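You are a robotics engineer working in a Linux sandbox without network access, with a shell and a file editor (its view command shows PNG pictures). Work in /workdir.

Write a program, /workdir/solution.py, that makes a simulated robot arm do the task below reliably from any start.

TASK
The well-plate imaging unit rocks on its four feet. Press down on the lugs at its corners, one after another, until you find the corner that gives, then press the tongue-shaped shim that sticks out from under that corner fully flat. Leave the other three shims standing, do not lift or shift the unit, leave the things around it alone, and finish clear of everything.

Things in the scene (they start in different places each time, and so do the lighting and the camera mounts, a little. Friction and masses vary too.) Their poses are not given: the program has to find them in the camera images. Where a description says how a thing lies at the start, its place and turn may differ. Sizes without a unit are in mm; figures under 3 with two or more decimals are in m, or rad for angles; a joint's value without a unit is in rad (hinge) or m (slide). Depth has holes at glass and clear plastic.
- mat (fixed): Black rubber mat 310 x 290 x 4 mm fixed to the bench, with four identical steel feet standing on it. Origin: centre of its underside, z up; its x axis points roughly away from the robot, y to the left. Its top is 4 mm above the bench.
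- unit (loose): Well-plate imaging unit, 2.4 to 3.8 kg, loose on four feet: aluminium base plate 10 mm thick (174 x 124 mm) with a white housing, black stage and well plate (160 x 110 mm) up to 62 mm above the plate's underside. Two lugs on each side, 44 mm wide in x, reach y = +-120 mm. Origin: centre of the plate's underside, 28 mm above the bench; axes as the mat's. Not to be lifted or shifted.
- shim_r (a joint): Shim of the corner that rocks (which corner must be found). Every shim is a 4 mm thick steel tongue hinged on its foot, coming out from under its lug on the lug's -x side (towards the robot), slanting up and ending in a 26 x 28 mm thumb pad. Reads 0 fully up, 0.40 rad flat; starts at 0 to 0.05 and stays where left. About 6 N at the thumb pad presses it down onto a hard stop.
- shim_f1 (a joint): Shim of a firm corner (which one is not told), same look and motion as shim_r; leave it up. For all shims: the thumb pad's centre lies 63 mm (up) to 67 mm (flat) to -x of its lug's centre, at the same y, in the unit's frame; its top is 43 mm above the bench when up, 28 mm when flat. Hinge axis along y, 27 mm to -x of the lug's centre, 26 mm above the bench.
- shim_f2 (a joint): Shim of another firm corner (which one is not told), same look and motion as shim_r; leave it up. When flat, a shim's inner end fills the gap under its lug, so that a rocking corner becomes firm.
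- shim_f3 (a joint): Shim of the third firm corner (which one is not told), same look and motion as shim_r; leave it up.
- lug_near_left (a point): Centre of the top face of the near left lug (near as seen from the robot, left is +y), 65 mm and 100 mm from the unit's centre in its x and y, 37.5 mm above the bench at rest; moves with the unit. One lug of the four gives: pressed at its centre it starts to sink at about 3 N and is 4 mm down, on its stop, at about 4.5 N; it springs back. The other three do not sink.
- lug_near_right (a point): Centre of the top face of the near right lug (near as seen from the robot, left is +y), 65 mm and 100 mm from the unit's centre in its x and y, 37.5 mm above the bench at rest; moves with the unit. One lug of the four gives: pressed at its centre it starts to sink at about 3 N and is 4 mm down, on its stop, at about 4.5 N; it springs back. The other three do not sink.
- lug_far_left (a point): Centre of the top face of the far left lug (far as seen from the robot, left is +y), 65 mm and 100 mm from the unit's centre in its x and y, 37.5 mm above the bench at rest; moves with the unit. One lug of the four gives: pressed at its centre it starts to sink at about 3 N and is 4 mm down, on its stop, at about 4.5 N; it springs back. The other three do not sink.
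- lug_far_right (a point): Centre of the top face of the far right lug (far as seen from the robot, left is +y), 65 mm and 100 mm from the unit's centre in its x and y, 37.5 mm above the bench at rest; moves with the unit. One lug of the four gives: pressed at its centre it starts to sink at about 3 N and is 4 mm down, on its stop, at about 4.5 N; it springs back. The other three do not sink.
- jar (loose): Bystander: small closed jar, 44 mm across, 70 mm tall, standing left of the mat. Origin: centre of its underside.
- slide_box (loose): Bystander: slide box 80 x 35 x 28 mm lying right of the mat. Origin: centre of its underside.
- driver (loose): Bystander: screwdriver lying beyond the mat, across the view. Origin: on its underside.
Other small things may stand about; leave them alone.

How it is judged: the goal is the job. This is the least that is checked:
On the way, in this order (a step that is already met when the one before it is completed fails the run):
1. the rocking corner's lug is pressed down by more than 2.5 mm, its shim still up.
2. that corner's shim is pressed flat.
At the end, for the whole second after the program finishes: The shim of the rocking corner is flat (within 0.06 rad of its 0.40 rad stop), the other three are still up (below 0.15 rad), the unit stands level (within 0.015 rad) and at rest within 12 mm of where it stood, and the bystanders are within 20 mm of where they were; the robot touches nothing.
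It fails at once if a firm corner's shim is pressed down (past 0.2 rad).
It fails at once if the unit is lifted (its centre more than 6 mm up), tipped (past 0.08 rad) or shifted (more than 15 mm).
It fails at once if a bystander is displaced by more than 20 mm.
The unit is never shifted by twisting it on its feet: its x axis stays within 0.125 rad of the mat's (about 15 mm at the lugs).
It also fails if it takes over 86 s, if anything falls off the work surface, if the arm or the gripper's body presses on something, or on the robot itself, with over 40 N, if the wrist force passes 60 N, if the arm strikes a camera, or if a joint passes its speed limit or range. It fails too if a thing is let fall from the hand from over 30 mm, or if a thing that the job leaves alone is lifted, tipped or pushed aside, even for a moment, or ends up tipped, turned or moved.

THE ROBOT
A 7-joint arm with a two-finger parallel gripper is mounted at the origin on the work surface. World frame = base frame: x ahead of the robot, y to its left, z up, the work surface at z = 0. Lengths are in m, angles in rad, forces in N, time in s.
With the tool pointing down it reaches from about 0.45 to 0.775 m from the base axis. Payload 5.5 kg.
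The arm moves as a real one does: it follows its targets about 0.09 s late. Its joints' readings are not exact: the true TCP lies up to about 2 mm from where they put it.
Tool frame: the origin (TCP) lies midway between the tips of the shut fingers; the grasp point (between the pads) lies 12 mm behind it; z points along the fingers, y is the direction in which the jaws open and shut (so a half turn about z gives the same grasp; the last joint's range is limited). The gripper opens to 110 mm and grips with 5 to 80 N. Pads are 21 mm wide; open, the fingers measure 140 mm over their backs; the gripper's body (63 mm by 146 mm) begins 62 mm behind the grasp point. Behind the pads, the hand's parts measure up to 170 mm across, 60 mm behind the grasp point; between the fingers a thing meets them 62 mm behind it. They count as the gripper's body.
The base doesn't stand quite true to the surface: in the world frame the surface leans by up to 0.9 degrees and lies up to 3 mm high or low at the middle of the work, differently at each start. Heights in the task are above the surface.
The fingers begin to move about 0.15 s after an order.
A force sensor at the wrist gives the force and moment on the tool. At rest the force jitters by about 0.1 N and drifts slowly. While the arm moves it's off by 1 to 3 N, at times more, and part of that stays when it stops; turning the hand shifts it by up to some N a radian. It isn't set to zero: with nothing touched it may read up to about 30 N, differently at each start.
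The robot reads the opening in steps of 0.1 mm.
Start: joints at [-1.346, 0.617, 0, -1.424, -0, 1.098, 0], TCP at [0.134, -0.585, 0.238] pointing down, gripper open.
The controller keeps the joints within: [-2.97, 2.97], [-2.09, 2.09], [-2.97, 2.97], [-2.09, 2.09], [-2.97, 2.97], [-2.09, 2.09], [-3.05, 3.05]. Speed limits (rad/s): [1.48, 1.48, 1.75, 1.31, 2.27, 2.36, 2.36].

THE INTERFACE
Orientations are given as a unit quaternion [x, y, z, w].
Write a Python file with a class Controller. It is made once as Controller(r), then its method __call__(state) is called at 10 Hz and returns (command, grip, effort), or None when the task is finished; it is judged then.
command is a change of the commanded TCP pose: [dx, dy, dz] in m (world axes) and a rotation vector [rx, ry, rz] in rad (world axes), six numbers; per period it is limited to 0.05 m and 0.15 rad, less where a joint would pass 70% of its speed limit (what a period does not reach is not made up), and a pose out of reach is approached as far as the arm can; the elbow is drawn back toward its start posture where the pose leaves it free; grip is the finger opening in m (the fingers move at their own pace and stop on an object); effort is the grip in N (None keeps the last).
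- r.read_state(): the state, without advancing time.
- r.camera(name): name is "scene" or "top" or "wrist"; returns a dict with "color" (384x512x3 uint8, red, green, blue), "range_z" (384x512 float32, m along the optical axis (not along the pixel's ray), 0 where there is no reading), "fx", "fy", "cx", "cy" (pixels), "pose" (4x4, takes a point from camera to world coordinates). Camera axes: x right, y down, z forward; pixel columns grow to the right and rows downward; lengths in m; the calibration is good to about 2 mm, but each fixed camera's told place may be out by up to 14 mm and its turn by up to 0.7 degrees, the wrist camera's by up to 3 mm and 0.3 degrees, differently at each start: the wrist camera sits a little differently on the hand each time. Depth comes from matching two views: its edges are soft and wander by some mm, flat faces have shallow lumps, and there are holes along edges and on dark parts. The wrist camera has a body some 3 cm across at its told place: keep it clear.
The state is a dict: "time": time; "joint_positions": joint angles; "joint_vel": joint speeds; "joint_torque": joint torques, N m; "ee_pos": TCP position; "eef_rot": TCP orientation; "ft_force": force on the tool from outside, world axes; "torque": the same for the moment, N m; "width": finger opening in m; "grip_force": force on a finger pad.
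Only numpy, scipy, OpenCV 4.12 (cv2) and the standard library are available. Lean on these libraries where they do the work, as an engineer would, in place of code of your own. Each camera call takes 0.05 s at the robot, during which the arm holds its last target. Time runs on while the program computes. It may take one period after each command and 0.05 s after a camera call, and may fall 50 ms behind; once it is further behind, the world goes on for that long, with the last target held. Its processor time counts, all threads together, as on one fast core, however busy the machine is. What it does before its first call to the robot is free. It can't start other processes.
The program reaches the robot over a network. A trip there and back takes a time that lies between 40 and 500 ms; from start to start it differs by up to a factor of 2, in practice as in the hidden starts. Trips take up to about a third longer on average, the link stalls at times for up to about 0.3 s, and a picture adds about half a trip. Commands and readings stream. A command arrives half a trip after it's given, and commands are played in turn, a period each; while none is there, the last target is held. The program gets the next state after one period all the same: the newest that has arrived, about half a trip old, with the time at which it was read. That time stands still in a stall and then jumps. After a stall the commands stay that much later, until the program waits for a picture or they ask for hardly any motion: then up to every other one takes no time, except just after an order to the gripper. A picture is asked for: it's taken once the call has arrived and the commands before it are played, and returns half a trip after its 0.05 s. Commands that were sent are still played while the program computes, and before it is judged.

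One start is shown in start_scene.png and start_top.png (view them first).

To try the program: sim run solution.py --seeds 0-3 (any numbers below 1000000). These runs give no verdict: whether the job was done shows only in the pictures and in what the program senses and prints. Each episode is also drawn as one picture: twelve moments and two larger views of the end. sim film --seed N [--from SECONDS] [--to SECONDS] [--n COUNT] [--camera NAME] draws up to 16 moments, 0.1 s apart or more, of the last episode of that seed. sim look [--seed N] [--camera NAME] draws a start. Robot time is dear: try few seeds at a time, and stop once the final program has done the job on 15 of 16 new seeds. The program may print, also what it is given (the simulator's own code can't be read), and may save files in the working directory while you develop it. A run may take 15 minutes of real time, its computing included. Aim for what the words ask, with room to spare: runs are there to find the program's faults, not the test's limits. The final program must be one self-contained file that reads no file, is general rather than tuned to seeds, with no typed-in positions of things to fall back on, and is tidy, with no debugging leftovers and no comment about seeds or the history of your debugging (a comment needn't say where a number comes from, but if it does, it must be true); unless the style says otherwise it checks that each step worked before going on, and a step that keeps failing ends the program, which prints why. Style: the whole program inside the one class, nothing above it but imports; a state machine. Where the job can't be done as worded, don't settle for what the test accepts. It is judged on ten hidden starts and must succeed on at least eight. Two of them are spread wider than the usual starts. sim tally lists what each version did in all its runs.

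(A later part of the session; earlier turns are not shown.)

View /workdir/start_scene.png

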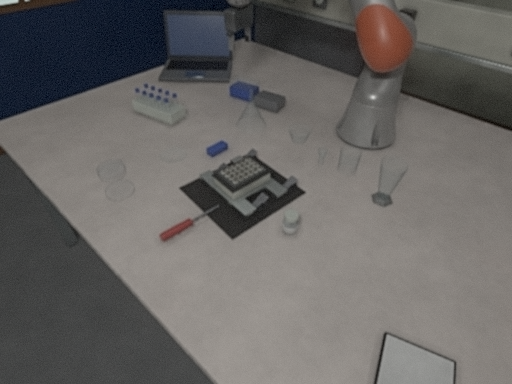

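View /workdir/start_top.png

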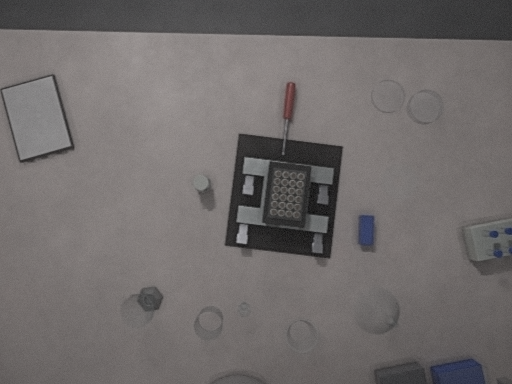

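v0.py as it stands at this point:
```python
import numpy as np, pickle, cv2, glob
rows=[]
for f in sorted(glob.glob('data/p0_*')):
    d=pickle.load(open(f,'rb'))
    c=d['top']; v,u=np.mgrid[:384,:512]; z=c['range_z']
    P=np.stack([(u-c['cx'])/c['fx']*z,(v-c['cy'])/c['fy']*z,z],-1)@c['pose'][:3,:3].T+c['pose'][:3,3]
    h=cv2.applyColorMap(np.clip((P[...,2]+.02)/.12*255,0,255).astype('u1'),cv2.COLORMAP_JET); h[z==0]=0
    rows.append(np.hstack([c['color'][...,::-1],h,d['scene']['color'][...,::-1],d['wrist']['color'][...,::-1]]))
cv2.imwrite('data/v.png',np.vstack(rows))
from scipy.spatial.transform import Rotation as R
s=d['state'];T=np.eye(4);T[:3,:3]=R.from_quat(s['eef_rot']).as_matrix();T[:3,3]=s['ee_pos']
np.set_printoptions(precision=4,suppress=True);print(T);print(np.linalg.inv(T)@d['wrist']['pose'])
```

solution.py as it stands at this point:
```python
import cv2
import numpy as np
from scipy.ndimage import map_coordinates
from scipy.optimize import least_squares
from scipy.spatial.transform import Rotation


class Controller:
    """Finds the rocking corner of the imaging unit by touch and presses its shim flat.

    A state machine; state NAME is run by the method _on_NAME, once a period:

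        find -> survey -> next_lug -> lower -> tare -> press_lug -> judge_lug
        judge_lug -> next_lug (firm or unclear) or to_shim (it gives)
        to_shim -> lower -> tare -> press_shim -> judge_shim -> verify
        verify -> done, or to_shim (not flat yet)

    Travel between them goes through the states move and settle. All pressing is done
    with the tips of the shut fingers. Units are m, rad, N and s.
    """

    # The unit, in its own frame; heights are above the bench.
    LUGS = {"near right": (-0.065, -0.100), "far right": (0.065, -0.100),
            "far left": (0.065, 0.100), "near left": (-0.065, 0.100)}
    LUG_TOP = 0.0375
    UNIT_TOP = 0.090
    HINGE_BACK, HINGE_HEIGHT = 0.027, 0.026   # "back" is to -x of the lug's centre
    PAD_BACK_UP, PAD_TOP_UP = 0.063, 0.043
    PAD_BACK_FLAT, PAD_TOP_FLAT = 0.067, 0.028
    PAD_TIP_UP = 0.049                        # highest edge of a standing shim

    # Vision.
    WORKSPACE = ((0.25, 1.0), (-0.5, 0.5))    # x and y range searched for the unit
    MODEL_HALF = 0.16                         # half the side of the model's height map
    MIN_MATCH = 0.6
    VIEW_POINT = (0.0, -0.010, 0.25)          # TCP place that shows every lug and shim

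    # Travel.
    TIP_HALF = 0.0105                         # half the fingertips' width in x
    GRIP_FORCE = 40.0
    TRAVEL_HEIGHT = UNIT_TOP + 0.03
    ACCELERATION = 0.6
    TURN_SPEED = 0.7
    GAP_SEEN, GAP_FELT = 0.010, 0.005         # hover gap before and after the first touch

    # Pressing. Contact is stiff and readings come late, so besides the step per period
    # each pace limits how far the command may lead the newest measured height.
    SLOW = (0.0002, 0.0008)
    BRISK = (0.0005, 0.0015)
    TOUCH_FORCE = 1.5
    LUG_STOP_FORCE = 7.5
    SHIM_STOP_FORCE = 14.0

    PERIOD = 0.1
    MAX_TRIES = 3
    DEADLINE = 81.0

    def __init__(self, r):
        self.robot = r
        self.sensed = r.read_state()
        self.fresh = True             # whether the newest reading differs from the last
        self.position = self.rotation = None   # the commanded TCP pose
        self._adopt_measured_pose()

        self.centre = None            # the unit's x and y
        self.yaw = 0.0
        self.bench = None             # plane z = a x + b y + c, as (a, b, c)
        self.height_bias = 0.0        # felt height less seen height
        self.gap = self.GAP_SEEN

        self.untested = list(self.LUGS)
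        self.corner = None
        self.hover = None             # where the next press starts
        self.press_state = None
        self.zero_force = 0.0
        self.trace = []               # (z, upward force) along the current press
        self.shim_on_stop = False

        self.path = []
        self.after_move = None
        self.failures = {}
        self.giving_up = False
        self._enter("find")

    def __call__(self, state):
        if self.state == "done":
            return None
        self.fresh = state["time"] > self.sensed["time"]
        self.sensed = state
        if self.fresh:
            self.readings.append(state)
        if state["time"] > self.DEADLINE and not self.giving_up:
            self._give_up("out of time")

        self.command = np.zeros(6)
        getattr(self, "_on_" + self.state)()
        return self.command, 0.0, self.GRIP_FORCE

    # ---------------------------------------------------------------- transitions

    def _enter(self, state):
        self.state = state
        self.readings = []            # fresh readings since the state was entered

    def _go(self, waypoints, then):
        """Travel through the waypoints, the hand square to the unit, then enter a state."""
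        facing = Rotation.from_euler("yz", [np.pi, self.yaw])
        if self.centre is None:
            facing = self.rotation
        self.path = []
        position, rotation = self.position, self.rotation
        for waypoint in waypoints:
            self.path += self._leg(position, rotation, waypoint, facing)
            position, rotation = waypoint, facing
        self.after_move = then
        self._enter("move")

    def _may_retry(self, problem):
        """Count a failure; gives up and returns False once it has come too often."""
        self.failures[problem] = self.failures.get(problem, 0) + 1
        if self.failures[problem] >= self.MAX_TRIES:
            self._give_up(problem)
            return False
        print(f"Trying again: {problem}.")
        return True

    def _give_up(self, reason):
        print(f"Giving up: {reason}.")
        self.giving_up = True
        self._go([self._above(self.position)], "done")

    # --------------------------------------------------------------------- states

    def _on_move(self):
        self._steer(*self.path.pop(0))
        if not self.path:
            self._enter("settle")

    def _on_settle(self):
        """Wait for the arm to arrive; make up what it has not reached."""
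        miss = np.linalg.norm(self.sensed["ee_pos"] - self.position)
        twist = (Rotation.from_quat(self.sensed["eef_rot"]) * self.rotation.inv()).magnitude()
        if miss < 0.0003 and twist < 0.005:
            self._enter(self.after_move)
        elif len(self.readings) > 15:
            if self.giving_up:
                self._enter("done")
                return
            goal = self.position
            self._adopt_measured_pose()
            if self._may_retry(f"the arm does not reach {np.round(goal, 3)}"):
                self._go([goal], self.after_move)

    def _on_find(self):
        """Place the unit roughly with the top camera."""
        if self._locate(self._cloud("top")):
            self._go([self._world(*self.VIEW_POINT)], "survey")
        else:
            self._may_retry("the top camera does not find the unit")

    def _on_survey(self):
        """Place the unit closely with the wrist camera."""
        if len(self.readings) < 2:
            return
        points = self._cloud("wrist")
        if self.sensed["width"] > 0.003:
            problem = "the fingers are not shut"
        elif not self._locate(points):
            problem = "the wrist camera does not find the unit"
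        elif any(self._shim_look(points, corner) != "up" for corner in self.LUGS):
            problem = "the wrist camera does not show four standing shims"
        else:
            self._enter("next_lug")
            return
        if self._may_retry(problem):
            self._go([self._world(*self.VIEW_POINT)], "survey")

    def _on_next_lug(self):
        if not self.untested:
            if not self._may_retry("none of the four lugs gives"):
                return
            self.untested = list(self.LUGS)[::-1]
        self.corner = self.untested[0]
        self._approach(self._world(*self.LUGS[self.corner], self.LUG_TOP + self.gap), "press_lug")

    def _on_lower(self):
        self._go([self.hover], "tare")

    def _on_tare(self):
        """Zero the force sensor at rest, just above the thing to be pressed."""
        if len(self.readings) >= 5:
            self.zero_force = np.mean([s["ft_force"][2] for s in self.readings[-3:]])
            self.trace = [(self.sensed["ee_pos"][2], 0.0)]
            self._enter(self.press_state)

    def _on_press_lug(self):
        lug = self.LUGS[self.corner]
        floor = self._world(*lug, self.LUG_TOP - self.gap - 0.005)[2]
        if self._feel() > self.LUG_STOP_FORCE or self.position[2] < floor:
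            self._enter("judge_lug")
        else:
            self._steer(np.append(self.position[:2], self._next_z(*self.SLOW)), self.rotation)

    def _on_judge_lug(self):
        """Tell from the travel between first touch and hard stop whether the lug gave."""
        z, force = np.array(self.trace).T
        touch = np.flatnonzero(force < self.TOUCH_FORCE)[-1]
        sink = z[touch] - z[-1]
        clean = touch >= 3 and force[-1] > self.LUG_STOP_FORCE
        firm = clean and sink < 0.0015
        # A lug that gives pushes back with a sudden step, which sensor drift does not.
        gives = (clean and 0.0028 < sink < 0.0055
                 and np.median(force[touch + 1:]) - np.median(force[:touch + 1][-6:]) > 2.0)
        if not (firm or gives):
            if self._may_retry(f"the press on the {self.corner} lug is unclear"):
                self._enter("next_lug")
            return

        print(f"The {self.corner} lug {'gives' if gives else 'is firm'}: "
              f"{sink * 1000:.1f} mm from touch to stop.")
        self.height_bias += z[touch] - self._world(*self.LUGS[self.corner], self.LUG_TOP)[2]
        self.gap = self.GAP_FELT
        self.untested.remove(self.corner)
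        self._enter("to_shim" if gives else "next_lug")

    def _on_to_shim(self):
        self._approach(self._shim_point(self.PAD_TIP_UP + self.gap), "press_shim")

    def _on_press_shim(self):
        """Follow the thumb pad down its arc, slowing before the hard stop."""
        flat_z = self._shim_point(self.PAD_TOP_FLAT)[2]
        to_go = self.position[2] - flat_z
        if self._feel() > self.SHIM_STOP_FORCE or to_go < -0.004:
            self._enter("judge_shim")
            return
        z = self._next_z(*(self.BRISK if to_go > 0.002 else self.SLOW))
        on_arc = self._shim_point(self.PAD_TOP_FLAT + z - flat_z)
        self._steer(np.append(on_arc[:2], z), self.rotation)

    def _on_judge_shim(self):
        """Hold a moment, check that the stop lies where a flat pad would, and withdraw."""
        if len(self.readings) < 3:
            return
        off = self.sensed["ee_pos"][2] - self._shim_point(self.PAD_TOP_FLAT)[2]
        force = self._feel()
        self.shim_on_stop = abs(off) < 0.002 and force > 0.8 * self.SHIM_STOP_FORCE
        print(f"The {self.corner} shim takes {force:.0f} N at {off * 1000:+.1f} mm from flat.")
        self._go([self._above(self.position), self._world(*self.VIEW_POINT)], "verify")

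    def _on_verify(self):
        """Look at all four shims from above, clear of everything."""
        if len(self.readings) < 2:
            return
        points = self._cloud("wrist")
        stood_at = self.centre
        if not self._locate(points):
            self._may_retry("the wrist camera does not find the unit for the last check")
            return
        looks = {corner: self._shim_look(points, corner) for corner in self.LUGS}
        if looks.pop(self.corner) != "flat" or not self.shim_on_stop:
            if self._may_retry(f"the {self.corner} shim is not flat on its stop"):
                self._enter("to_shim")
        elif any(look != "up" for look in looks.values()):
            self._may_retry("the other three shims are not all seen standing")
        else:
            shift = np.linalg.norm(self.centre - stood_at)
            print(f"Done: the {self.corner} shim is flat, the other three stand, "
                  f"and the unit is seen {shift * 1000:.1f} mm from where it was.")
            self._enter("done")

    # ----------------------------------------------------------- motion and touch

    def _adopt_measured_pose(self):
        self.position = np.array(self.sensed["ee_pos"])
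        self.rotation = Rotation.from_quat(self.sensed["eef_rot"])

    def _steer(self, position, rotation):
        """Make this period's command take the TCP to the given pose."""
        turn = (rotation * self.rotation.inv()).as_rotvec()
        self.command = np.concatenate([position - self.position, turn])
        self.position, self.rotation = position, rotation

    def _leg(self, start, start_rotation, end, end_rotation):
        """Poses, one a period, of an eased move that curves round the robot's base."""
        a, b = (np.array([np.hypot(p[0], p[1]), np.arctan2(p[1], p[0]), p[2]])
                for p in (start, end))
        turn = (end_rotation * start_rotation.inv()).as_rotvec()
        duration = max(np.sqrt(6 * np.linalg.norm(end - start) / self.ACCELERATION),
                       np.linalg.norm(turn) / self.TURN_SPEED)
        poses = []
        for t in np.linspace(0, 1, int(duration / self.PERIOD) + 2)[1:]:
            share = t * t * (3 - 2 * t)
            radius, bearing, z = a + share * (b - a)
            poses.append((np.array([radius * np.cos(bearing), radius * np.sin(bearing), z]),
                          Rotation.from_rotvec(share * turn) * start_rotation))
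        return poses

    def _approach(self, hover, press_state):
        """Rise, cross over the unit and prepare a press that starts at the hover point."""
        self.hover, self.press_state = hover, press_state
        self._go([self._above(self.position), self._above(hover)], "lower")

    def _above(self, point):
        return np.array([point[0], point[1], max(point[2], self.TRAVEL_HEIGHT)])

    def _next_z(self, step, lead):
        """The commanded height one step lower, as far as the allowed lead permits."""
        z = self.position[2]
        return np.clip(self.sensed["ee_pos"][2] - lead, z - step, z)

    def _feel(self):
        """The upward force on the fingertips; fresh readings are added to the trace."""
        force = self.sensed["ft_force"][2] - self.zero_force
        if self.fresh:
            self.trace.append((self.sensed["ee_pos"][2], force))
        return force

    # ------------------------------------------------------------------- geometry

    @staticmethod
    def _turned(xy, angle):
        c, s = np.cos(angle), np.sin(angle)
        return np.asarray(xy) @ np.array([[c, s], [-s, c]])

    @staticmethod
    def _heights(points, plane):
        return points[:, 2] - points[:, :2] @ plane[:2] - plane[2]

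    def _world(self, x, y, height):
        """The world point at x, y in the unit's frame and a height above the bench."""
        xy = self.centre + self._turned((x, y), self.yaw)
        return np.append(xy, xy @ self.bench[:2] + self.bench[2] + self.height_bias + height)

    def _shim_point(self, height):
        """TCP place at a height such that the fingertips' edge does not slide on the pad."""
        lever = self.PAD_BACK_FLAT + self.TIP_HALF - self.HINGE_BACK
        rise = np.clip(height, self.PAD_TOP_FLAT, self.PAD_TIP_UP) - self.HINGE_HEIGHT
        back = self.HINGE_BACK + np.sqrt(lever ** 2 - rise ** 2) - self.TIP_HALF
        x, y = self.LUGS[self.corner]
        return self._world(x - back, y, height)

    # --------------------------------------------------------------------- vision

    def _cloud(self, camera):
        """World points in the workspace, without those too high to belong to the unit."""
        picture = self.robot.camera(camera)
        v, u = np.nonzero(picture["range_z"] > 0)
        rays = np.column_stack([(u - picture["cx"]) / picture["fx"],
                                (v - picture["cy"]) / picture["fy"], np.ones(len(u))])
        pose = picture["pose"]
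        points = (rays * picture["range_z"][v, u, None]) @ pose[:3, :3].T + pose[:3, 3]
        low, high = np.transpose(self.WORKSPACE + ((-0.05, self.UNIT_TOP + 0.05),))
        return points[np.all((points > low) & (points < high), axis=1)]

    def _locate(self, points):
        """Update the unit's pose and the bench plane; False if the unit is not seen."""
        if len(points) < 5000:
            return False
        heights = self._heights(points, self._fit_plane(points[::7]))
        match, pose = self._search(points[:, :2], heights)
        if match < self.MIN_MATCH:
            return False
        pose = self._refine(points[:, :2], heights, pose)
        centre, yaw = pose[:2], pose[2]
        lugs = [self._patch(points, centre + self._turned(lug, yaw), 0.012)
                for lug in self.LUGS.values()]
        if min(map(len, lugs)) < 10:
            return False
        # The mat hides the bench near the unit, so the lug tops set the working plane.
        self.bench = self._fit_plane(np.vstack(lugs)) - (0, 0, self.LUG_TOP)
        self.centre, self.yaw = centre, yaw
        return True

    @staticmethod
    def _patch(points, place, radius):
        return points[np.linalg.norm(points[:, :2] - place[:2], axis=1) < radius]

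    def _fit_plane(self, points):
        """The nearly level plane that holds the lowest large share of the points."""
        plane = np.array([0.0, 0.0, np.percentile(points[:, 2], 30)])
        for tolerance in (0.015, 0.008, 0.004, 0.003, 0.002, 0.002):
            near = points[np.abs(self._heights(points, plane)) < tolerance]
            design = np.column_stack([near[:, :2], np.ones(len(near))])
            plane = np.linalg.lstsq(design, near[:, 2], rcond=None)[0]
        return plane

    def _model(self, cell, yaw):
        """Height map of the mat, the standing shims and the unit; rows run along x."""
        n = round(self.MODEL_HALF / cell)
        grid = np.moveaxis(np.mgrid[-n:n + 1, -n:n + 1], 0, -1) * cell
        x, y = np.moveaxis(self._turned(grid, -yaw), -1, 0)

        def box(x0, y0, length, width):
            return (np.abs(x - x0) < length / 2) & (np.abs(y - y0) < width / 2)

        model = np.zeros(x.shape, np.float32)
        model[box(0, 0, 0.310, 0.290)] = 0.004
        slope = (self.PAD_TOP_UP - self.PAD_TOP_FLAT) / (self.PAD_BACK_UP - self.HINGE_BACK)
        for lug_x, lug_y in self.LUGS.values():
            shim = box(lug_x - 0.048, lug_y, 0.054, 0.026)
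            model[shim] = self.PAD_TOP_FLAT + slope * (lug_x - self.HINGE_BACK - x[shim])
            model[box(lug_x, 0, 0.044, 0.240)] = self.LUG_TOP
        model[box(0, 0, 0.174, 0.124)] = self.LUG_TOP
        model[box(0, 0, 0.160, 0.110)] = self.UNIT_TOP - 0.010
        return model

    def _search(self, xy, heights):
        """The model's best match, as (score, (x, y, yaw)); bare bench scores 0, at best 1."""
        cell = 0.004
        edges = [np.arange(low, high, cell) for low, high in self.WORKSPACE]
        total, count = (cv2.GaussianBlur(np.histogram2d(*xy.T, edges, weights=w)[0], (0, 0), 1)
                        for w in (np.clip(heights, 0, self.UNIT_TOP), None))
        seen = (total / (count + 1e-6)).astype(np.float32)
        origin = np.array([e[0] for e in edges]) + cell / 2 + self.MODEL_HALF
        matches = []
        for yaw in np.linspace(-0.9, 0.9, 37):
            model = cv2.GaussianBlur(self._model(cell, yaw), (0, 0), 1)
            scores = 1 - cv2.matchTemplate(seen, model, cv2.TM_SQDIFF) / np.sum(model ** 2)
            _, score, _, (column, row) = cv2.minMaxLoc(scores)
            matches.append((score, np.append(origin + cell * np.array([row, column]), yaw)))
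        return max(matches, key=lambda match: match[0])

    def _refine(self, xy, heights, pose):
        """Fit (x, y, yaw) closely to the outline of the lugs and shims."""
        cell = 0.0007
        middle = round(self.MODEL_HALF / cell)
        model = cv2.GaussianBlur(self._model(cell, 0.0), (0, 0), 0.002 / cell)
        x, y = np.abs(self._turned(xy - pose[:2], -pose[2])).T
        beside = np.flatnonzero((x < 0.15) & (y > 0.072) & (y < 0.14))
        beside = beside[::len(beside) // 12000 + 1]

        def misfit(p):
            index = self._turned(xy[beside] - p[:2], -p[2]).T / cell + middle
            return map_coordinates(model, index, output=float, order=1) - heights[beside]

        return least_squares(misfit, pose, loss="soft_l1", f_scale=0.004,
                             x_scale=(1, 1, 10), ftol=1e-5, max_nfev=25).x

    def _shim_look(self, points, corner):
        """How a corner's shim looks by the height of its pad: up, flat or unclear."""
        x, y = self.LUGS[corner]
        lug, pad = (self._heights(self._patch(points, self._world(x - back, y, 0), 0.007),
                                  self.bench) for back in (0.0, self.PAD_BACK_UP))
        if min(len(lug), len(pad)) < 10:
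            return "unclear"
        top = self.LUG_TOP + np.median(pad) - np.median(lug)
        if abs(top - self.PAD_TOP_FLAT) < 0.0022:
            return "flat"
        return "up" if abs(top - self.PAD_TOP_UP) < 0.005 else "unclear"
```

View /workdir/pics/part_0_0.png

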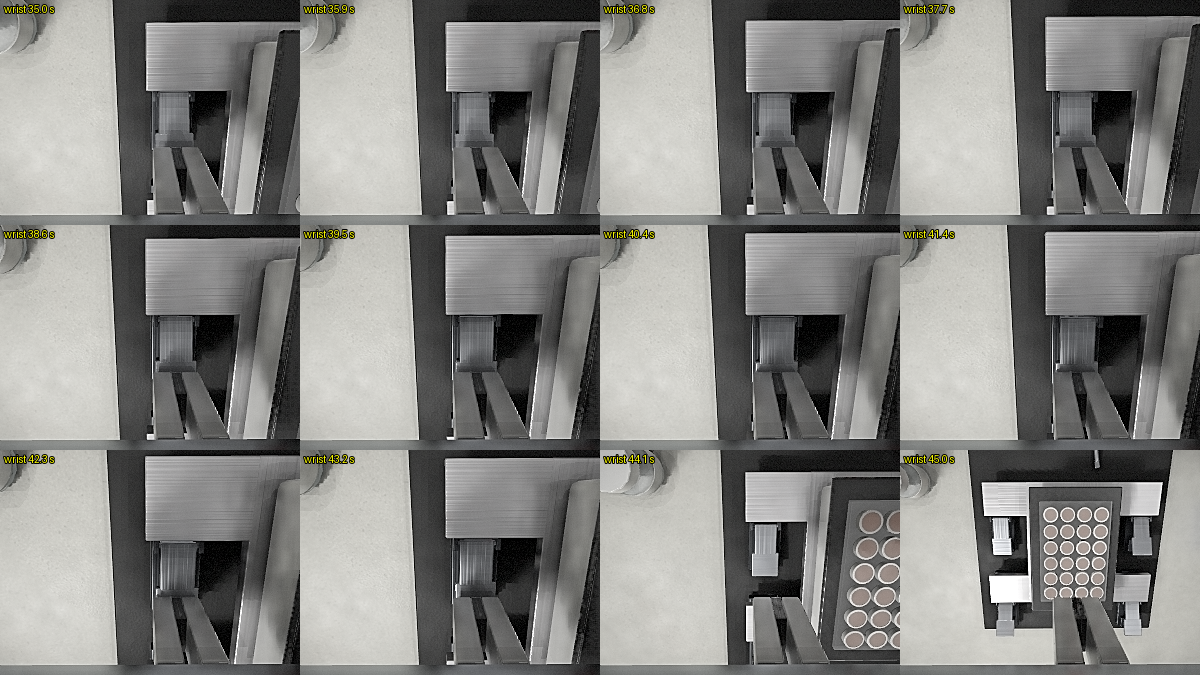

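```bash
cd /workdir; python3 - <<'E'
s=open('solution.py').read()
def rep(a,b):
    global s
    assert s.count(a)==1,a
    s=s.replace(a,b)
rep("VIEW_POINT = (0.0, -0.010, 0.25)          #","VIEW_POINT = (-0.015, 0.020, 0.25)        #")
rep("    GRIP_FORCE = 40.0\n","""    NEAR_REACH = 0.45                         # least radius with the tool straight down
    HAND_LENGTH = 0.28                        # wrist joint to TCP
    GRIP_FORCE = 40.0
""")
rep("DEADLINE = 81.0","DEADLINE = 82.5")
rep('''        facing = Rotation.from_euler("yz", [np.pi, self.yaw])
        if self.centre is None:
            facing = self.rotation
''','')
rep('''        for waypoint in waypoints:
''','''        for waypoint in waypoints:
            facing = rotation if self.giving_up else self._facing(waypoint)
''')
rep('''    def _approach(self''','''    def _lean(self, point):
        """The outward tilt of the hand that keeps the wrist in reach close to the base."""
        return max(0.0, self.NEAR_REACH - np.hypot(point[0], point[1])) / self.HAND_LENGTH

    def _facing(self, point):
        """Hand orientation at a point: fingers down, jaws along the unit's y axis."""
        tangent = np.array([-point[1], point[0], 0.0]) / np.hypot(point[0], point[1])
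        return (Rotation.from_rotvec(self._lean(point) * tangent)
                * Rotation.from_euler("yz", [np.pi, self.yaw]))

    def _approach(self''')
rep('''        return self._world(x - back, y, height)
''','''        point = self._world(x - back, y, height)
        point[2] += self.TIP_HALF * np.sin(self._lean(point))   # a leaning tip's edge is lower
        return point
''')
rep("abs(off) < 0.002 and","-0.003 < off < 0.001 and")
rep('''lug is unclear"):
''','''lug is unclear"):
                self.gap = self.GAP_SEEN
''')
open('solution.py','w').write(s)
base=s.replace("class Controller:","class Base:")
open('x_lean.py','w').write(base+'''
class Controller(Base):
    NEAR_REACH=0.58
    def _on_judge_shim(s):
        super()._on_judge_shim()
        if s.state=='move':
            print('lean',s._lean(s.hover)); print([(round(z*1e3,1),round(f,1)) for z,f in np.array(s.trace).tolist()])
''')
open('x_lag.py','w').write(base+'''
class Controller(Base):
    q=[]
    def __call__(s,st):
        s.q=(s.q+[st])[-6:]
        return super().__call__(s.q[0])
    def _on_judge_shim(s):
        super()._on_judge_shim()
        if s.state=='move': print([(round(z*1e3,1),round(f,1)) for z,f in np.array(s.trace).tolist()][::3])
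''')
open('x_reach.py','w').write(base+'''
class Controller(Base):
    def _on_next_lug(s):
        s.corner='near right'; s._enter('to_shim')
    def _on_press_shim(s):
        print(s.position,s.sensed['ee_pos'],s._lean(s.position),s.sensed['joint_positions']); s._give_up('reach test over')
''')
E
sim run x_lean.py --seeds 2; sim run x_lag.py --seeds 1; sim run x_reach.py --seeds 0
```

```text
seed 2: ran (33.07 s, 0.25 s of it while the program computed)
  peaks (forces smoothed over 0.04 s; joint_speed as a share of its limit): {'wrist_N': 24.05, 'joint_speed': 0.41}
  printed:
    The near right lug gives: 3.5 mm from touch to stop.
    The near right shim takes 22 N at -1.5 mm from flat.
    lean 0.2589215025551991
    [(54.1, 0.0), (54.1, 0.1), (54.1, 0.1), (54.1, 0.1), (53.7, 0.1), (53.3, 0.1), (52.7, -0.0), (52.4, 0.0), (51.9, 0.1), (51.5, -0.2), (51.0, -0.0), (50.6, 0.1), (50.1, 0.0), (49.7, 0.2), (49.2, 0.2), (48.7, 0.1), (48.3, -0.0), (47.9, 0.1), (47.5, 0.0), (46.9, 0.1), (46.5, 0.2), (46.1, 0.3), (45.6, 0.2), (45.1, 0.2), (44.8, 0.3), (44.2, 0.4), (43.8, 0.3), (43.4, 0.3), (43.0, 0.1), (42.4, -0.1), (42.0, 0.2), (41.6, 1.3), (41.2, 5.3), (40.8, 5.4), (40.4, 5.6), (40.0, 5.9), (39.5, 5.8), (39.1, 6.0), (38.8, 6.2), (38.3, 6.3), (37.9, 6.3), (37.5, 6.5), (37.1, 6.8), (36.7, 7.5), (36.2, 8.3), (35.9, 8.7), (35.5, 8.9), (35.0, 8.6), (34.6, 8.5), (34.3, 8.7), (33.8, 8.5), (33.4, 8.4), (33.0, 8.4), (32.6, 8.3), (32.2, 8.2), (32.1, 8.2), (31.4, 7.8), (31.1, 7.9), (30.8, 7.8), (30.6, 8.2), (30.3, 8.0), (30.2, 8.1), (30.1, 8.1), (29.9, 8.0), (29.7, 7.9), (29.5, 7.8), (29.4, 8.0), (29.2, 7.8), (29.0, 7.8), (28.8, 7.7), (28.6, 7.7), (28.5, 7.8), (28.3, 7.8), (28.1, 7.7), (27.9, 7.7), (27.7, 7.5), (27.6, 7.6), (27.4, 8.1), (27.2, 11.0), (27.1, 13.8), (27.0, 15.8), (26.7, 22.2)]
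    Done: the near right shim is flat, the other three stand, and the unit is seen 0.6 mm from where it was.
seed 2 drawn, picture: /workdir/pics/film_11_2.png
1 run
seed 1: ran (85.47 s, 0.1 s of it while the program computed)
  peaks (forces smoothed over 0.04 s; joint_speed as a share of its limit): {'wrist_N': 29.58, 'joint_speed': 0.43}
  printed:
    The near right lug is firm: 0.3 mm from touch to stop.
    The far right lug is firm: 0.3 mm from touch to stop.
    The far left lug is firm: 0.2 mm from touch to stop.
    The near left lug gives: 3.7 mm from touch to stop.
    The near left shim takes 17 N at -1.1 mm from flat.
    [(55.5, 0.0), (55.5, -0.1), (55.5, -0.1), (55.0, -0.1), (54.0, 0.1), (54.0, 0.2), (52.9, 0.3), (52.5, 0.2), (52.2, 0.1), (51.1, 0.1), (51.0, 0.1), (50.3, 0.1), (49.5, -0.0), (49.4, 0.1), (48.5, 5.1), (48.1, 5.0), (47.6, 5.2), (46.8, 4.9), (46.6, 5.1), (45.9, 5.1), (45.3, 5.2), (45.0, 5.2), (44.2, 5.0), (43.9, 5.0), (43.3, 4.9), (42.6, 4.9), (42.3, 4.9), (41.6, 4.9), (41.1, 4.7), (40.6, 5.0), (39.9, 5.0), (39.5, 5.2), (38.9, 5.2), (38.3, 5.2), (37.9, 5.1), (37.3, 4.9), (36.7, 4.9), (36.1, 5.1), (35.6, 5.0), (35.2, 5.0), (34.5, 4.8), (34.0, 5.2), (33.6, 5.1), (33.0, 4.8), (32.5, 4.9), (32.0, 4.8), (31.7, 4.9), (31.7, 5.0), (31.2, 5.1), (31.0, 4.9), (30.8, 4.7), (30.3, 4.8), (30.2, 4.9), (29.9, 4.8), (29.5, 4.9), (29.4, 4.9), (29.1, 9.3), (28.8, 14.8)]
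    Giving up: out of time.
seed 1 drawn, picture: /workdir/pics/film_12_1.png
1 run
seed 0: ran (10.2 s, 0.12 s of it while the program computed)
  peaks (forces smoothed over 0.04 s; joint_speed as a share of its limit): {'wrist_N': 1.64, 'joint_speed': 0.45}
  printed:
    [ 0.41765752 -0.02958295  0.06300491] [ 0.41766039 -0.02955528  0.06300461] 0.11177178548937967 [-0.11928926  0.6531771   0.05966521 -1.97897785 -0.06196451  0.62305685
      0.19142519]
    Giving up: reach test over.
seed 0 drawn, picture: /workdir/pics/film_13_0.png
1 run
```

```bash
cd /workdir; python3 - <<'E'
s=open('solution.py').read()
def rep(a,b):
    global s
    assert s.count(a)==1,a
    s=s.replace(a,b)
rep("GAP_SEEN, GAP_FELT = 0.010, 0.005","GAP_SEEN, GAP_FELT = 0.008, 0.004")
rep("SLOW = (0.0002, 0.0008)","SLOW = (0.0002, 0.0009)")
rep("DEADLINE = 82.5","DEADLINE = 82.0")
open('solution.py','w').write(s)
E
sim run solution.py --seeds 100-105
```

```text
seed 100: ran (46.64 s, 0.16 s of it while the program computed)
  peaks (forces smoothed over 0.04 s; joint_speed as a share of its limit): {'wrist_N': 22.46, 'joint_speed': 0.46}
  printed:
    The near right lug is firm: 0.4 mm from touch to stop.
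    The far right lug is firm: 0.2 mm from touch to stop.
    The far left lug gives: 3.4 mm from touch to stop.
    The far left shim takes 21 N at -1.3 mm from flat.
    Done: the far left shim is flat, the other three stand, and the unit is seen 0.6 mm from where it was.
seed 101: ran (43.98 s, 0.23 s of it while the program computed)
  peaks (forces smoothed over 0.04 s; joint_speed as a share of its limit): {'wrist_N': 21.91, 'joint_speed': 0.47}
  printed:
    The near right lug is firm: 0.3 mm from touch to stop.
    The far right lug is firm: 0.3 mm from touch to stop.
    The far left lug gives: 3.5 mm from touch to stop.
    The far left shim takes 21 N at -1.3 mm from flat.
    Done: the far left shim is flat, the other three stand, and the unit is seen 0.4 mm from where it was.
seed 102: ran (36.38 s, 0.18 s of it while the program computed)
  peaks (forces smoothed over 0.04 s; joint_speed as a share of its limit): {'wrist_N': 26.87, 'joint_speed': 0.41}
  printed:
    The near right lug is firm: 0.5 mm from touch to stop.
    The far right lug gives: 3.5 mm from touch to stop.
    The far right shim takes 24 N at -1.1 mm from flat.
    Done: the far right shim is flat, the other three stand, and the unit is seen 0.4 mm from where it was.
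seed 103: ran (39.46 s, 0.28 s of it while the program computed)
  peaks (forces smoothed over 0.04 s; joint_speed as a share of its limit): {'wrist_N': 22.13, 'joint_speed': 0.45}
  printed:
    The near right lug is firm: 0.3 mm from touch to stop.
    The far right lug gives: 3.6 mm from touch to stop.
    The far right shim takes 21 N at -1.4 mm from flat.
    Done: the far right shim is flat, the other three stand, and the unit is seen 0.2 mm from where it was.
seed 104: ran (51.93 s, 0.23 s of it while the program computed)
  peaks (forces smoothed over 0.04 s; joint_speed as a share of its limit): {'wrist_N': 24.82, 'joint_speed': 0.43}
  printed:
    The near right lug is firm: 0.3 mm from touch to stop.
    The far right lug is firm: 0.4 mm from touch to stop.
    The far left lug is firm: 0.3 mm from touch to stop.
    The near left lug gives: 3.7 mm from touch to stop.
    The near left shim takes 24 N at -1.0 mm from flat.
    Done: the near left shim is flat, the other three stand, and the unit is seen 0.1 mm from where it was.
seed 105: ran (51.14 s, 0.29 s of it while the program computed)
  peaks (forces smoothed over 0.04 s; joint_speed as a share of its limit): {'wrist_N': 24.78, 'joint_speed': 0.49}
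  printed:
    The near right lug is firm: 0.3 mm from touch to stop.
    The far right lug is firm: 0.2 mm from touch to stop.
    The far left lug is firm: 0.4 mm from touch to stop.
    The near left lug gives: 3.7 mm from touch to stop.
    The near left shim takes 24 N at -1.0 mm from flat.
    Done: the near left shim is flat, the other three stand, and the unit is seen 0.5 mm from where it was.
seed 100 drawn, picture: /workdir/pics/film_19_100.png
seed 101 drawn, picture: /workdir/pics/film_19_101.png
seed 102 drawn, picture: /workdir/pics/film_19_102.png
seed 103 drawn, picture: /workdir/pics/film_19_103.png
seed 104 drawn, picture: /workdir/pics/film_19_104.png
seed 105 drawn, picture: /workdir/pics/film_19_105.png
6 run
```

```bash
cd /workdir; sim run solution.py --seeds 106-110
```

View /workdir/pics/film_19_105.png

```text
seed 106: ran (38.98 s, 0.32 s of it while the program computed)
  peaks (forces smoothed over 0.04 s; joint_speed as a share of its limit): {'wrist_N': 24.09, 'joint_speed': 0.44}
  printed:
    The near right lug is firm: 0.2 mm from touch to stop.
    The far right lug gives: 3.5 mm from touch to stop.
    The far right shim takes 23 N at -1.1 mm from flat.
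    Done: the far right shim is flat, the other three stand, and the unit is seen 0.1 mm from where it was.
seed 107: ran (44.47 s, 0.23 s of it while the program computed)
  peaks (forces smoothed over 0.04 s; joint_speed as a share of its limit): {'wrist_N': 23.37, 'joint_speed': 0.42}
  printed:
    The near right lug is firm: 0.4 mm from touch to stop.
    The far right lug is firm: 0.4 mm from touch to stop.
    The far left lug gives: 3.5 mm from touch to stop.
    The far left shim takes 22 N at -1.1 mm from flat.
    Done: the far left shim is flat, the other three stand, and the unit is seen 0.1 mm from where it was.
seed 108: ran (28.46 s, 0.29 s of it while the program computed)
  peaks (forces smoothed over 0.04 s; joint_speed as a share of its limit): {'wrist_N': 26.77, 'joint_speed': 0.45}
  printed:
    The near right lug gives: 3.7 mm from touch to stop.
    The near right shim takes 26 N at -1.3 mm from flat.
    Done: the near right shim is flat, the other three stand, and the unit is seen 0.2 mm from where it was.
seed 109: ran (44.8 s, 0.29 s of it while the program computed)
  peaks (forces smoothed over 0.04 s; joint_speed as a share of its limit): {'wrist_N': 23.69, 'joint_speed': 0.48}
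  printed:
    The near right lug is firm: 0.5 mm from touch to stop.
    The far right lug is firm: 0.2 mm from touch to stop.
    The far left lug gives: 3.5 mm from touch to stop.
    The far left shim takes 22 N at -1.1 mm from flat.
    Done: the far left shim is flat, the other three stand, and the unit is seen 0.3 mm from where it was.
seed 110: ran (45.91 s, 0.28 s of it while the program computed)
  peaks (forces smoothed over 0.04 s; joint_speed as a share of its limit): {'wrist_N': 21.92, 'joint_speed': 0.45}
  printed:
    The near right lug is firm: 0.3 mm from touch to stop.
    The far right lug is firm: 0.2 mm from touch to stop.
    The far left lug gives: 3.4 mm from touch to stop.
    The far left shim takes 21 N at -0.8 mm from flat.
    Done: the far left shim is flat, the other three stand, and the unit is seen 0.4 mm from where it was.
seed 106 drawn, picture: /workdir/pics/film_24_106.png
seed 107 drawn, picture: /workdir/pics/film_24_107.png
seed 108 drawn, picture: /workdir/pics/film_24_108.png
seed 109 drawn, picture: /workdir/pics/film_24_109.png
seed 110 drawn, picture: /workdir/pics/film_24_110.png
5 run
```

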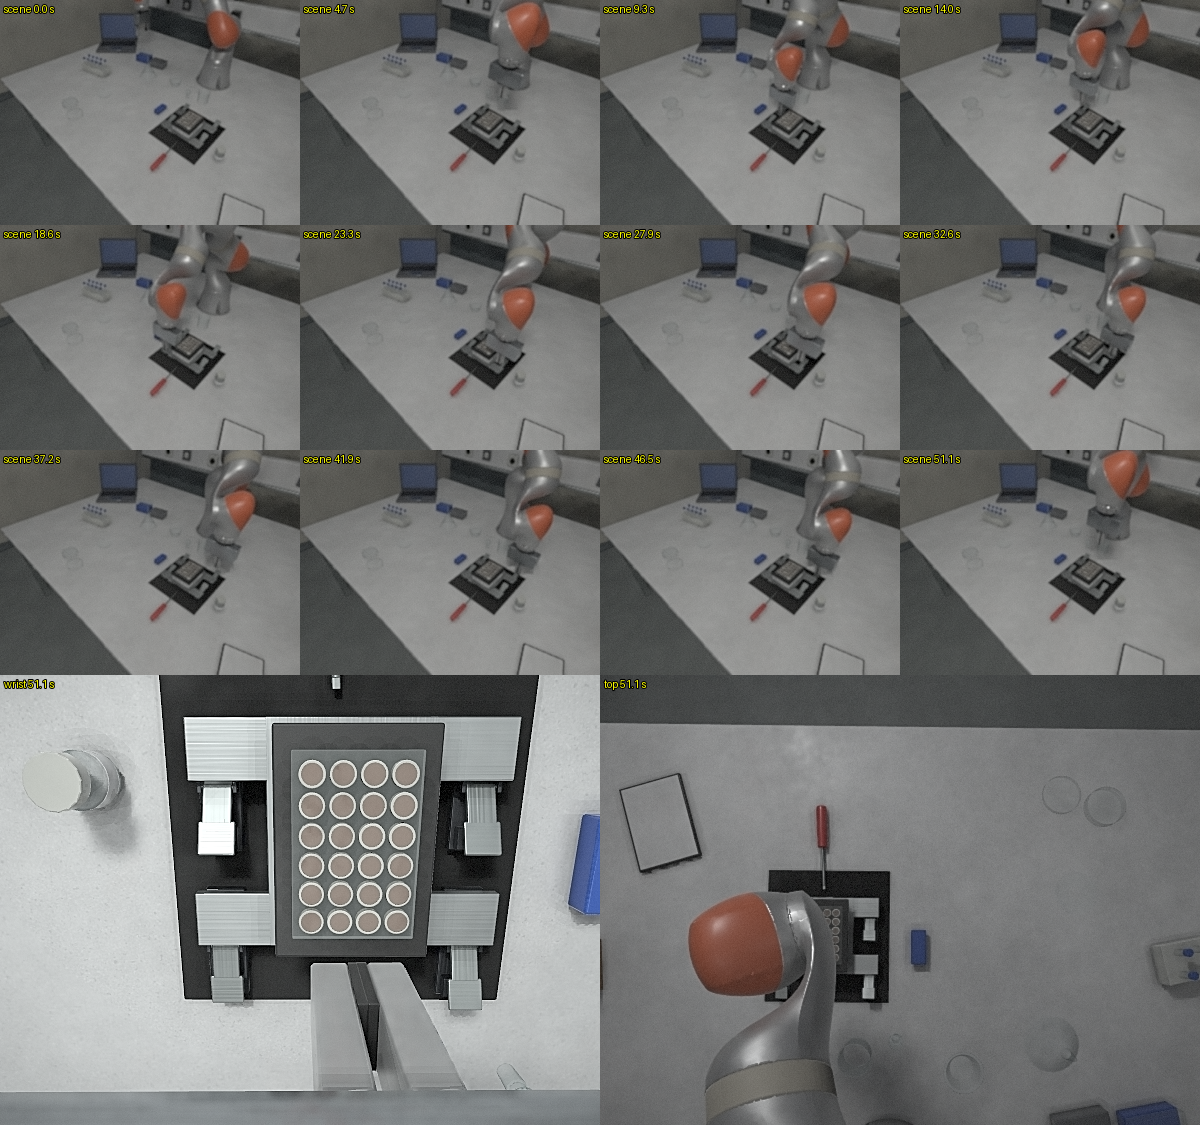

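```bash
cd /workdir; sim run solution.py --seeds 111-115; sim tally; python3 - <<'E'
import cv2,glob,numpy as np
T=[]
for s in range(100,116):
    I=cv2.imread(glob.glob(f'pics/film_*_{s}.png')[0])
    t=np.hstack([I[:225,:300],I[450:675,900:],cv2.resize(I[675:1125,:600],(300,225),interpolation=cv2.INTER_AREA)])
    cv2.putText(t,str(s),(5,215),0,.7,(0,255,255),2);T.append(t)
cv2.imwrite('data/v.png',np.hstack([np.vstack(T[:8]),np.vstack(T[8:])]))
E
```

View /workdir/data/v.png

```text
seed 111: ran (29.43 s, 0.25 s of it while the program computed)
  peaks (forces smoothed over 0.04 s; joint_speed as a share of its limit): {'wrist_N': 27.22, 'joint_speed': 0.33}
  printed:
    The near right lug gives: 3.7 mm from touch to stop.
    The near right shim takes 27 N at -1.0 mm from flat.
    Done: the near right shim is flat, the other three stand, and the unit is seen 0.2 mm from where it was.
seed 112: ran (31.5 s, 0.23 s of it while the program computed)
  peaks (forces smoothed over 0.04 s; joint_speed as a share of its limit): {'wrist_N': 26.1, 'joint_speed': 0.48}
  printed:
    The near right lug gives: 3.5 mm from touch to stop.
    The near right shim takes 25 N at -0.9 mm from flat.
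    Done: the near right shim is flat, the other three stand, and the unit is seen 0.3 mm from where it was.
seed 113: ran (38.0 s, 0.29 s of it while the program computed)
  peaks (forces smoothed over 0.04 s; joint_speed as a share of its limit): {'wrist_N': 24.66, 'joint_speed': 0.41}
  printed:
    The near right lug is firm: 0.2 mm from touch to stop.
    The far right lug gives: 3.7 mm from touch to stop.
    The far right shim takes 22 N at -1.0 mm from flat.
    Done: the far right shim is flat, the other three stand, and the unit is seen 0.2 mm from where it was.
seed 114: ran (35.22 s, 0.24 s of it while the program computed)
  peaks (forces smoothed over 0.04 s; joint_speed as a share of its limit): {'wrist_N': 19.77, 'joint_speed': 0.42}
  printed:
    The near right lug is firm: 0.4 mm from touch to stop.
    The far right lug gives: 3.7 mm from touch to stop.
    The far right shim takes 19 N at -1.2 mm from flat.
    Done: the far right shim is flat, the other three stand, and the unit is seen 0.1 mm from where it was.
seed 115: ran (49.58 s, 0.3 s of it while the program computed)
  peaks (forces smoothed over 0.04 s; joint_speed as a share of its limit): {'wrist_N': 28.35, 'joint_speed': 0.49}
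  printed:
    The near right lug is firm: 0.2 mm from touch to stop.
    The far right lug is firm: 0.3 mm from touch to stop.
    The far left lug is firm: 0.3 mm from touch to stop.
    The near left lug gives: 3.5 mm from touch to stop.
    The near left shim takes 27 N at -0.9 mm from flat.
    Done: the near left shim is flat, the other three stand, and the unit is seen 0.2 mm from where it was.
seed 111 drawn, picture: /workdir/pics/film_29_111.png
seed 112 drawn, picture: /workdir/pics/film_29_112.png
seed 113 drawn, picture: /workdir/pics/film_29_113.png
seed 114 drawn, picture: /workdir/pics/film_29_114.png
seed 115 drawn, picture: /workdir/pics/film_29_115.png
5 run
version 1, probe0.py: 4 runs, on seeds 0-3; peak wrist force 0 N, highest fall 0 mm, largest shift of a thing to be left alone 0 mm
version 2, probe1.py: 2 runs, on seeds 0-1; peak wrist force 23 N, highest fall 0 mm, largest shift of a thing to be left alone 0 mm
version 3, solution.py: 4 runs, on seeds 0-3; peak wrist force 26 N, highest fall 0 mm, largest shift of a thing to be left alone 0 mm
version 4, x_lean.py: 1 runs, on seeds 2; peak wrist force 24 N, highest fall 0 mm, largest shift of a thing to be left alone 0 mm
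version 5, x_lag.py: 1 runs, on seeds 1; peak wrist force 30 N, highest fall 0 mm, largest shift of a thing to be left alone 0 mm
version 6, x_reach.py: 1 runs, on seeds 0; peak wrist force 2 N, highest fall 0 mm, largest shift of a thing to be left alone 0 mm
version 7, solution.py as it stands: 16 runs, on seeds 100-115; peak wrist force 28 N, highest fall 0 mm, largest shift of a thing to be left alone 0 mm
```

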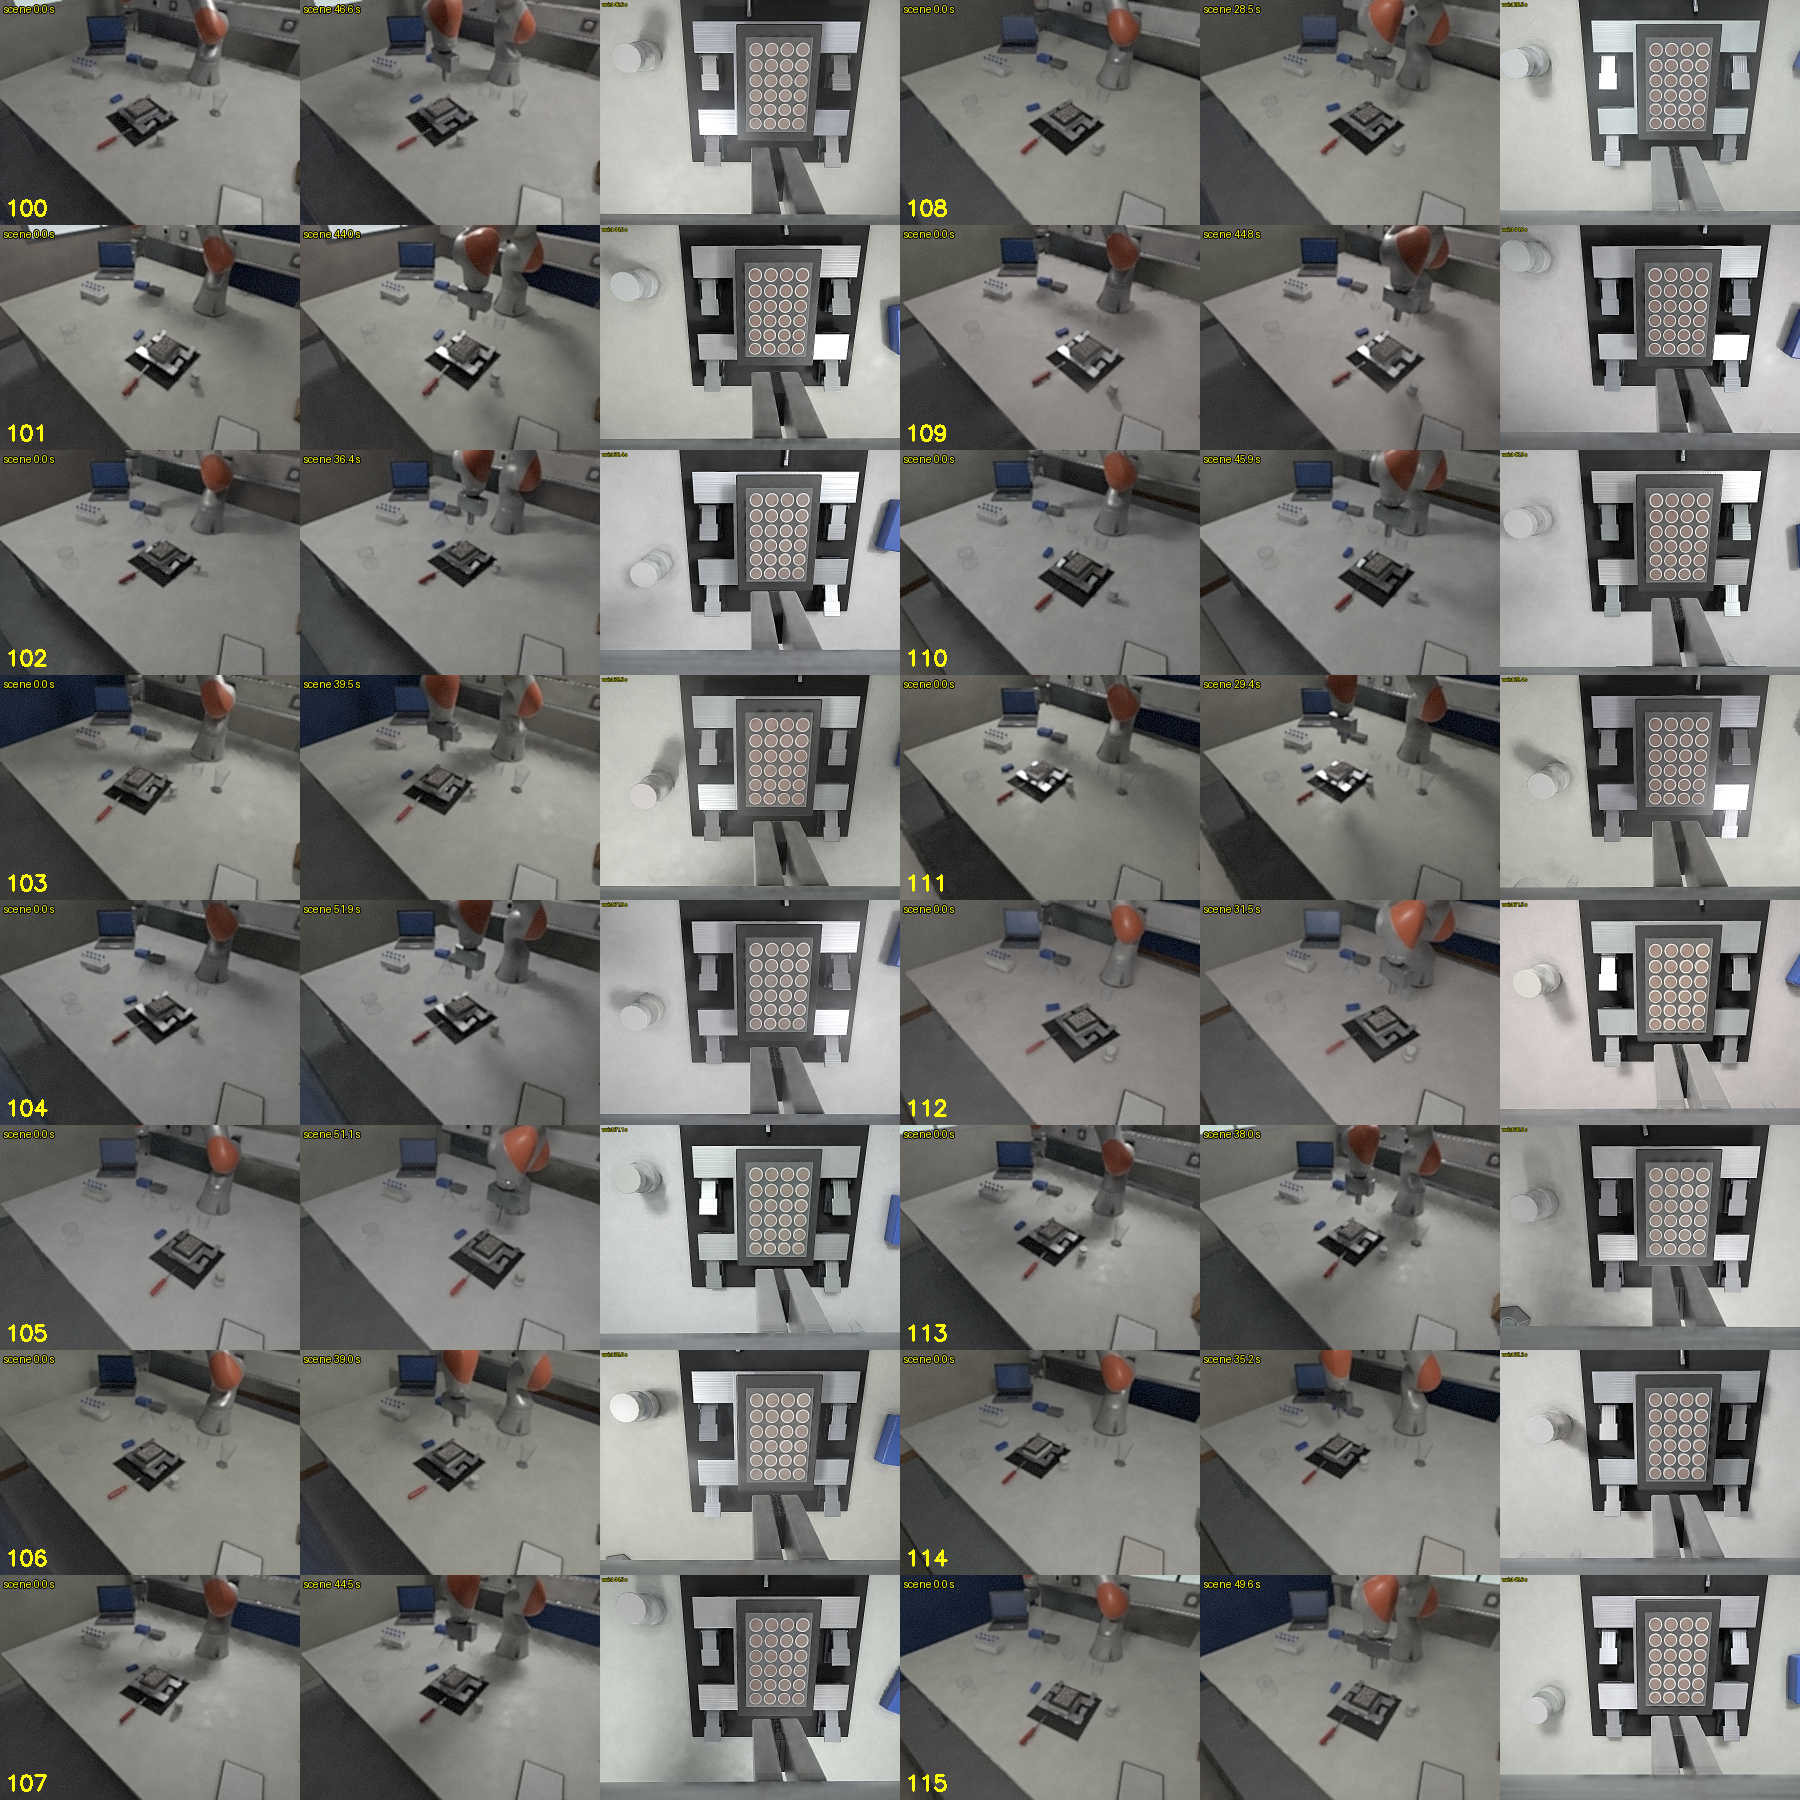

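```bash
cd /workdir; mkdir -p dev; mv probe*.py x_*.py v?.py vis.py t1.py data dev/; rm -rf __pycache__; python3 -c "
import ast;print([type(n).__name__ for n in ast.parse(open('solution.py').read()).body])"; grep -niE 'seed|open\(|pickle|debug' solution.py; sed -n 1,135p solution.py; ls
```

```text
['Import', 'Import', 'ImportFrom', 'ImportFrom', 'ImportFrom', 'ClassDef']
import cv2
import numpy as np
from scipy.ndimage import map_coordinates
from scipy.optimize import least_squares
from scipy.spatial.transform import Rotation


class Controller:
    """Finds the rocking corner of the imaging unit by touch and presses its shim flat.

    A state machine; state NAME is run by the method _on_NAME, once a period:

        find -> survey -> next_lug -> lower -> tare -> press_lug -> judge_lug
        judge_lug -> next_lug (firm or unclear) or to_shim (it gives)
        to_shim -> lower -> tare -> press_shim -> judge_shim -> verify
        verify -> done, or to_shim (not flat yet)

    Travel between them goes through the states move and settle. All pressing is done
    with the tips of the shut fingers. Units are m, rad, N and s.
    """

    # The unit, in its own frame; heights are above the bench.
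    LUGS = {"near right": (-0.065, -0.100), "far right": (0.065, -0.100),
            "far left": (0.065, 0.100), "near left": (-0.065, 0.100)}
    LUG_TOP = 0.0375
    UNIT_TOP = 0.090
    HINGE_BACK, HINGE_HEIGHT = 0.027, 0.026   # "back" is to -x of the lug's centre
    PAD_BACK_UP, PAD_TOP_UP = 0.063, 0.043
    PAD_BACK_FLAT, PAD_TOP_FLAT = 0.067, 0.028
    PAD_TIP_UP = 0.049                        # highest edge of a standing shim

    # Vision.
    WORKSPACE = ((0.25, 1.0), (-0.5, 0.5))    # x and y range searched for the unit
    MODEL_HALF = 0.16                         # half the side of the model's height map
    MIN_MATCH = 0.6
    VIEW_POINT = (-0.015, 0.020, 0.25)        # TCP place that shows every lug and shim

    # Travel.
    TIP_HALF = 0.0105                         # half the fingertips' width in x
    NEAR_REACH = 0.45                         # least radius with the tool straight down
    HAND_LENGTH = 0.28                        # wrist joint to TCP
    GRIP_FORCE = 40.0
    TRAVEL_HEIGHT = UNIT_TOP + 0.03
    ACCELERATION = 0.6
    TURN_SPEED = 0.7
    GAP_SEEN, GAP_FELT = 0.008, 0.004         # hover gap before and after the first touch

    # Pressing. Contact is stiff and readings come late, so besides the step per period
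    # each pace limits how far the command may lead the newest measured height.
    SLOW = (0.0002, 0.0009)
    BRISK = (0.0005, 0.0015)
    TOUCH_FORCE = 1.5
    LUG_STOP_FORCE = 7.5
    SHIM_STOP_FORCE = 14.0

    PERIOD = 0.1
    MAX_TRIES = 3
    DEADLINE = 82.0

    def __init__(self, r):
        self.robot = r
        self.sensed = r.read_state()
        self.fresh = True             # whether the newest reading differs from the last
        self.position = self.rotation = None   # the commanded TCP pose
        self._adopt_measured_pose()

        self.centre = None            # the unit's x and y
        self.yaw = 0.0
        self.bench = None             # plane z = a x + b y + c, as (a, b, c)
        self.height_bias = 0.0        # felt height less seen height
        self.gap = self.GAP_SEEN

        self.untested = list(self.LUGS)
        self.corner = None
        self.hover = None             # where the next press starts
        self.press_state = None
        self.zero_force = 0.0
        self.trace = []               # (z, upward force) along the current press
        self.shim_on_stop = False

        self.path = []
        self.after_move = None
        self.failures = {}
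        self.giving_up = False
        self._enter("find")

    def __call__(self, state):
        if self.state == "done":
            return None
        self.fresh = state["time"] > self.sensed["time"]
        self.sensed = state
        if self.fresh:
            self.readings.append(state)
        if state["time"] > self.DEADLINE and not self.giving_up:
            self._give_up("out of time")

        self.command = np.zeros(6)
        getattr(self, "_on_" + self.state)()
        return self.command, 0.0, self.GRIP_FORCE

    # ---------------------------------------------------------------- transitions

    def _enter(self, state):
        self.state = state
        self.readings = []            # fresh readings since the state was entered

    def _go(self, waypoints, then):
        """Travel through the waypoints, the hand square to the unit, then enter a state."""
        self.path = []
        position, rotation = self.position, self.rotation
        for waypoint in waypoints:
            facing = rotation if self.giving_up else self._facing(waypoint)
            self.path += self._leg(position, rotation, waypoint, facing)
            position, rotation = waypoint, facing
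        self.after_move = then
        self._enter("move")

    def _may_retry(self, problem):
        """Count a failure; gives up and returns False once it has come too often."""
        self.failures[problem] = self.failures.get(problem, 0) + 1
        if self.failures[problem] >= self.MAX_TRIES:
            self._give_up(problem)
            return False
        print(f"Trying again: {problem}.")
        return True

    def _give_up(self, reason):
        print(f"Giving up: {reason}.")
        self.giving_up = True
        self._go([self._above(self.position)], "done")

    # --------------------------------------------------------------------- states

    def _on_move(self):
        self._steer(*self.path.pop(0))
dev
pics
solution.py
start_scene.png
start_top.png
```

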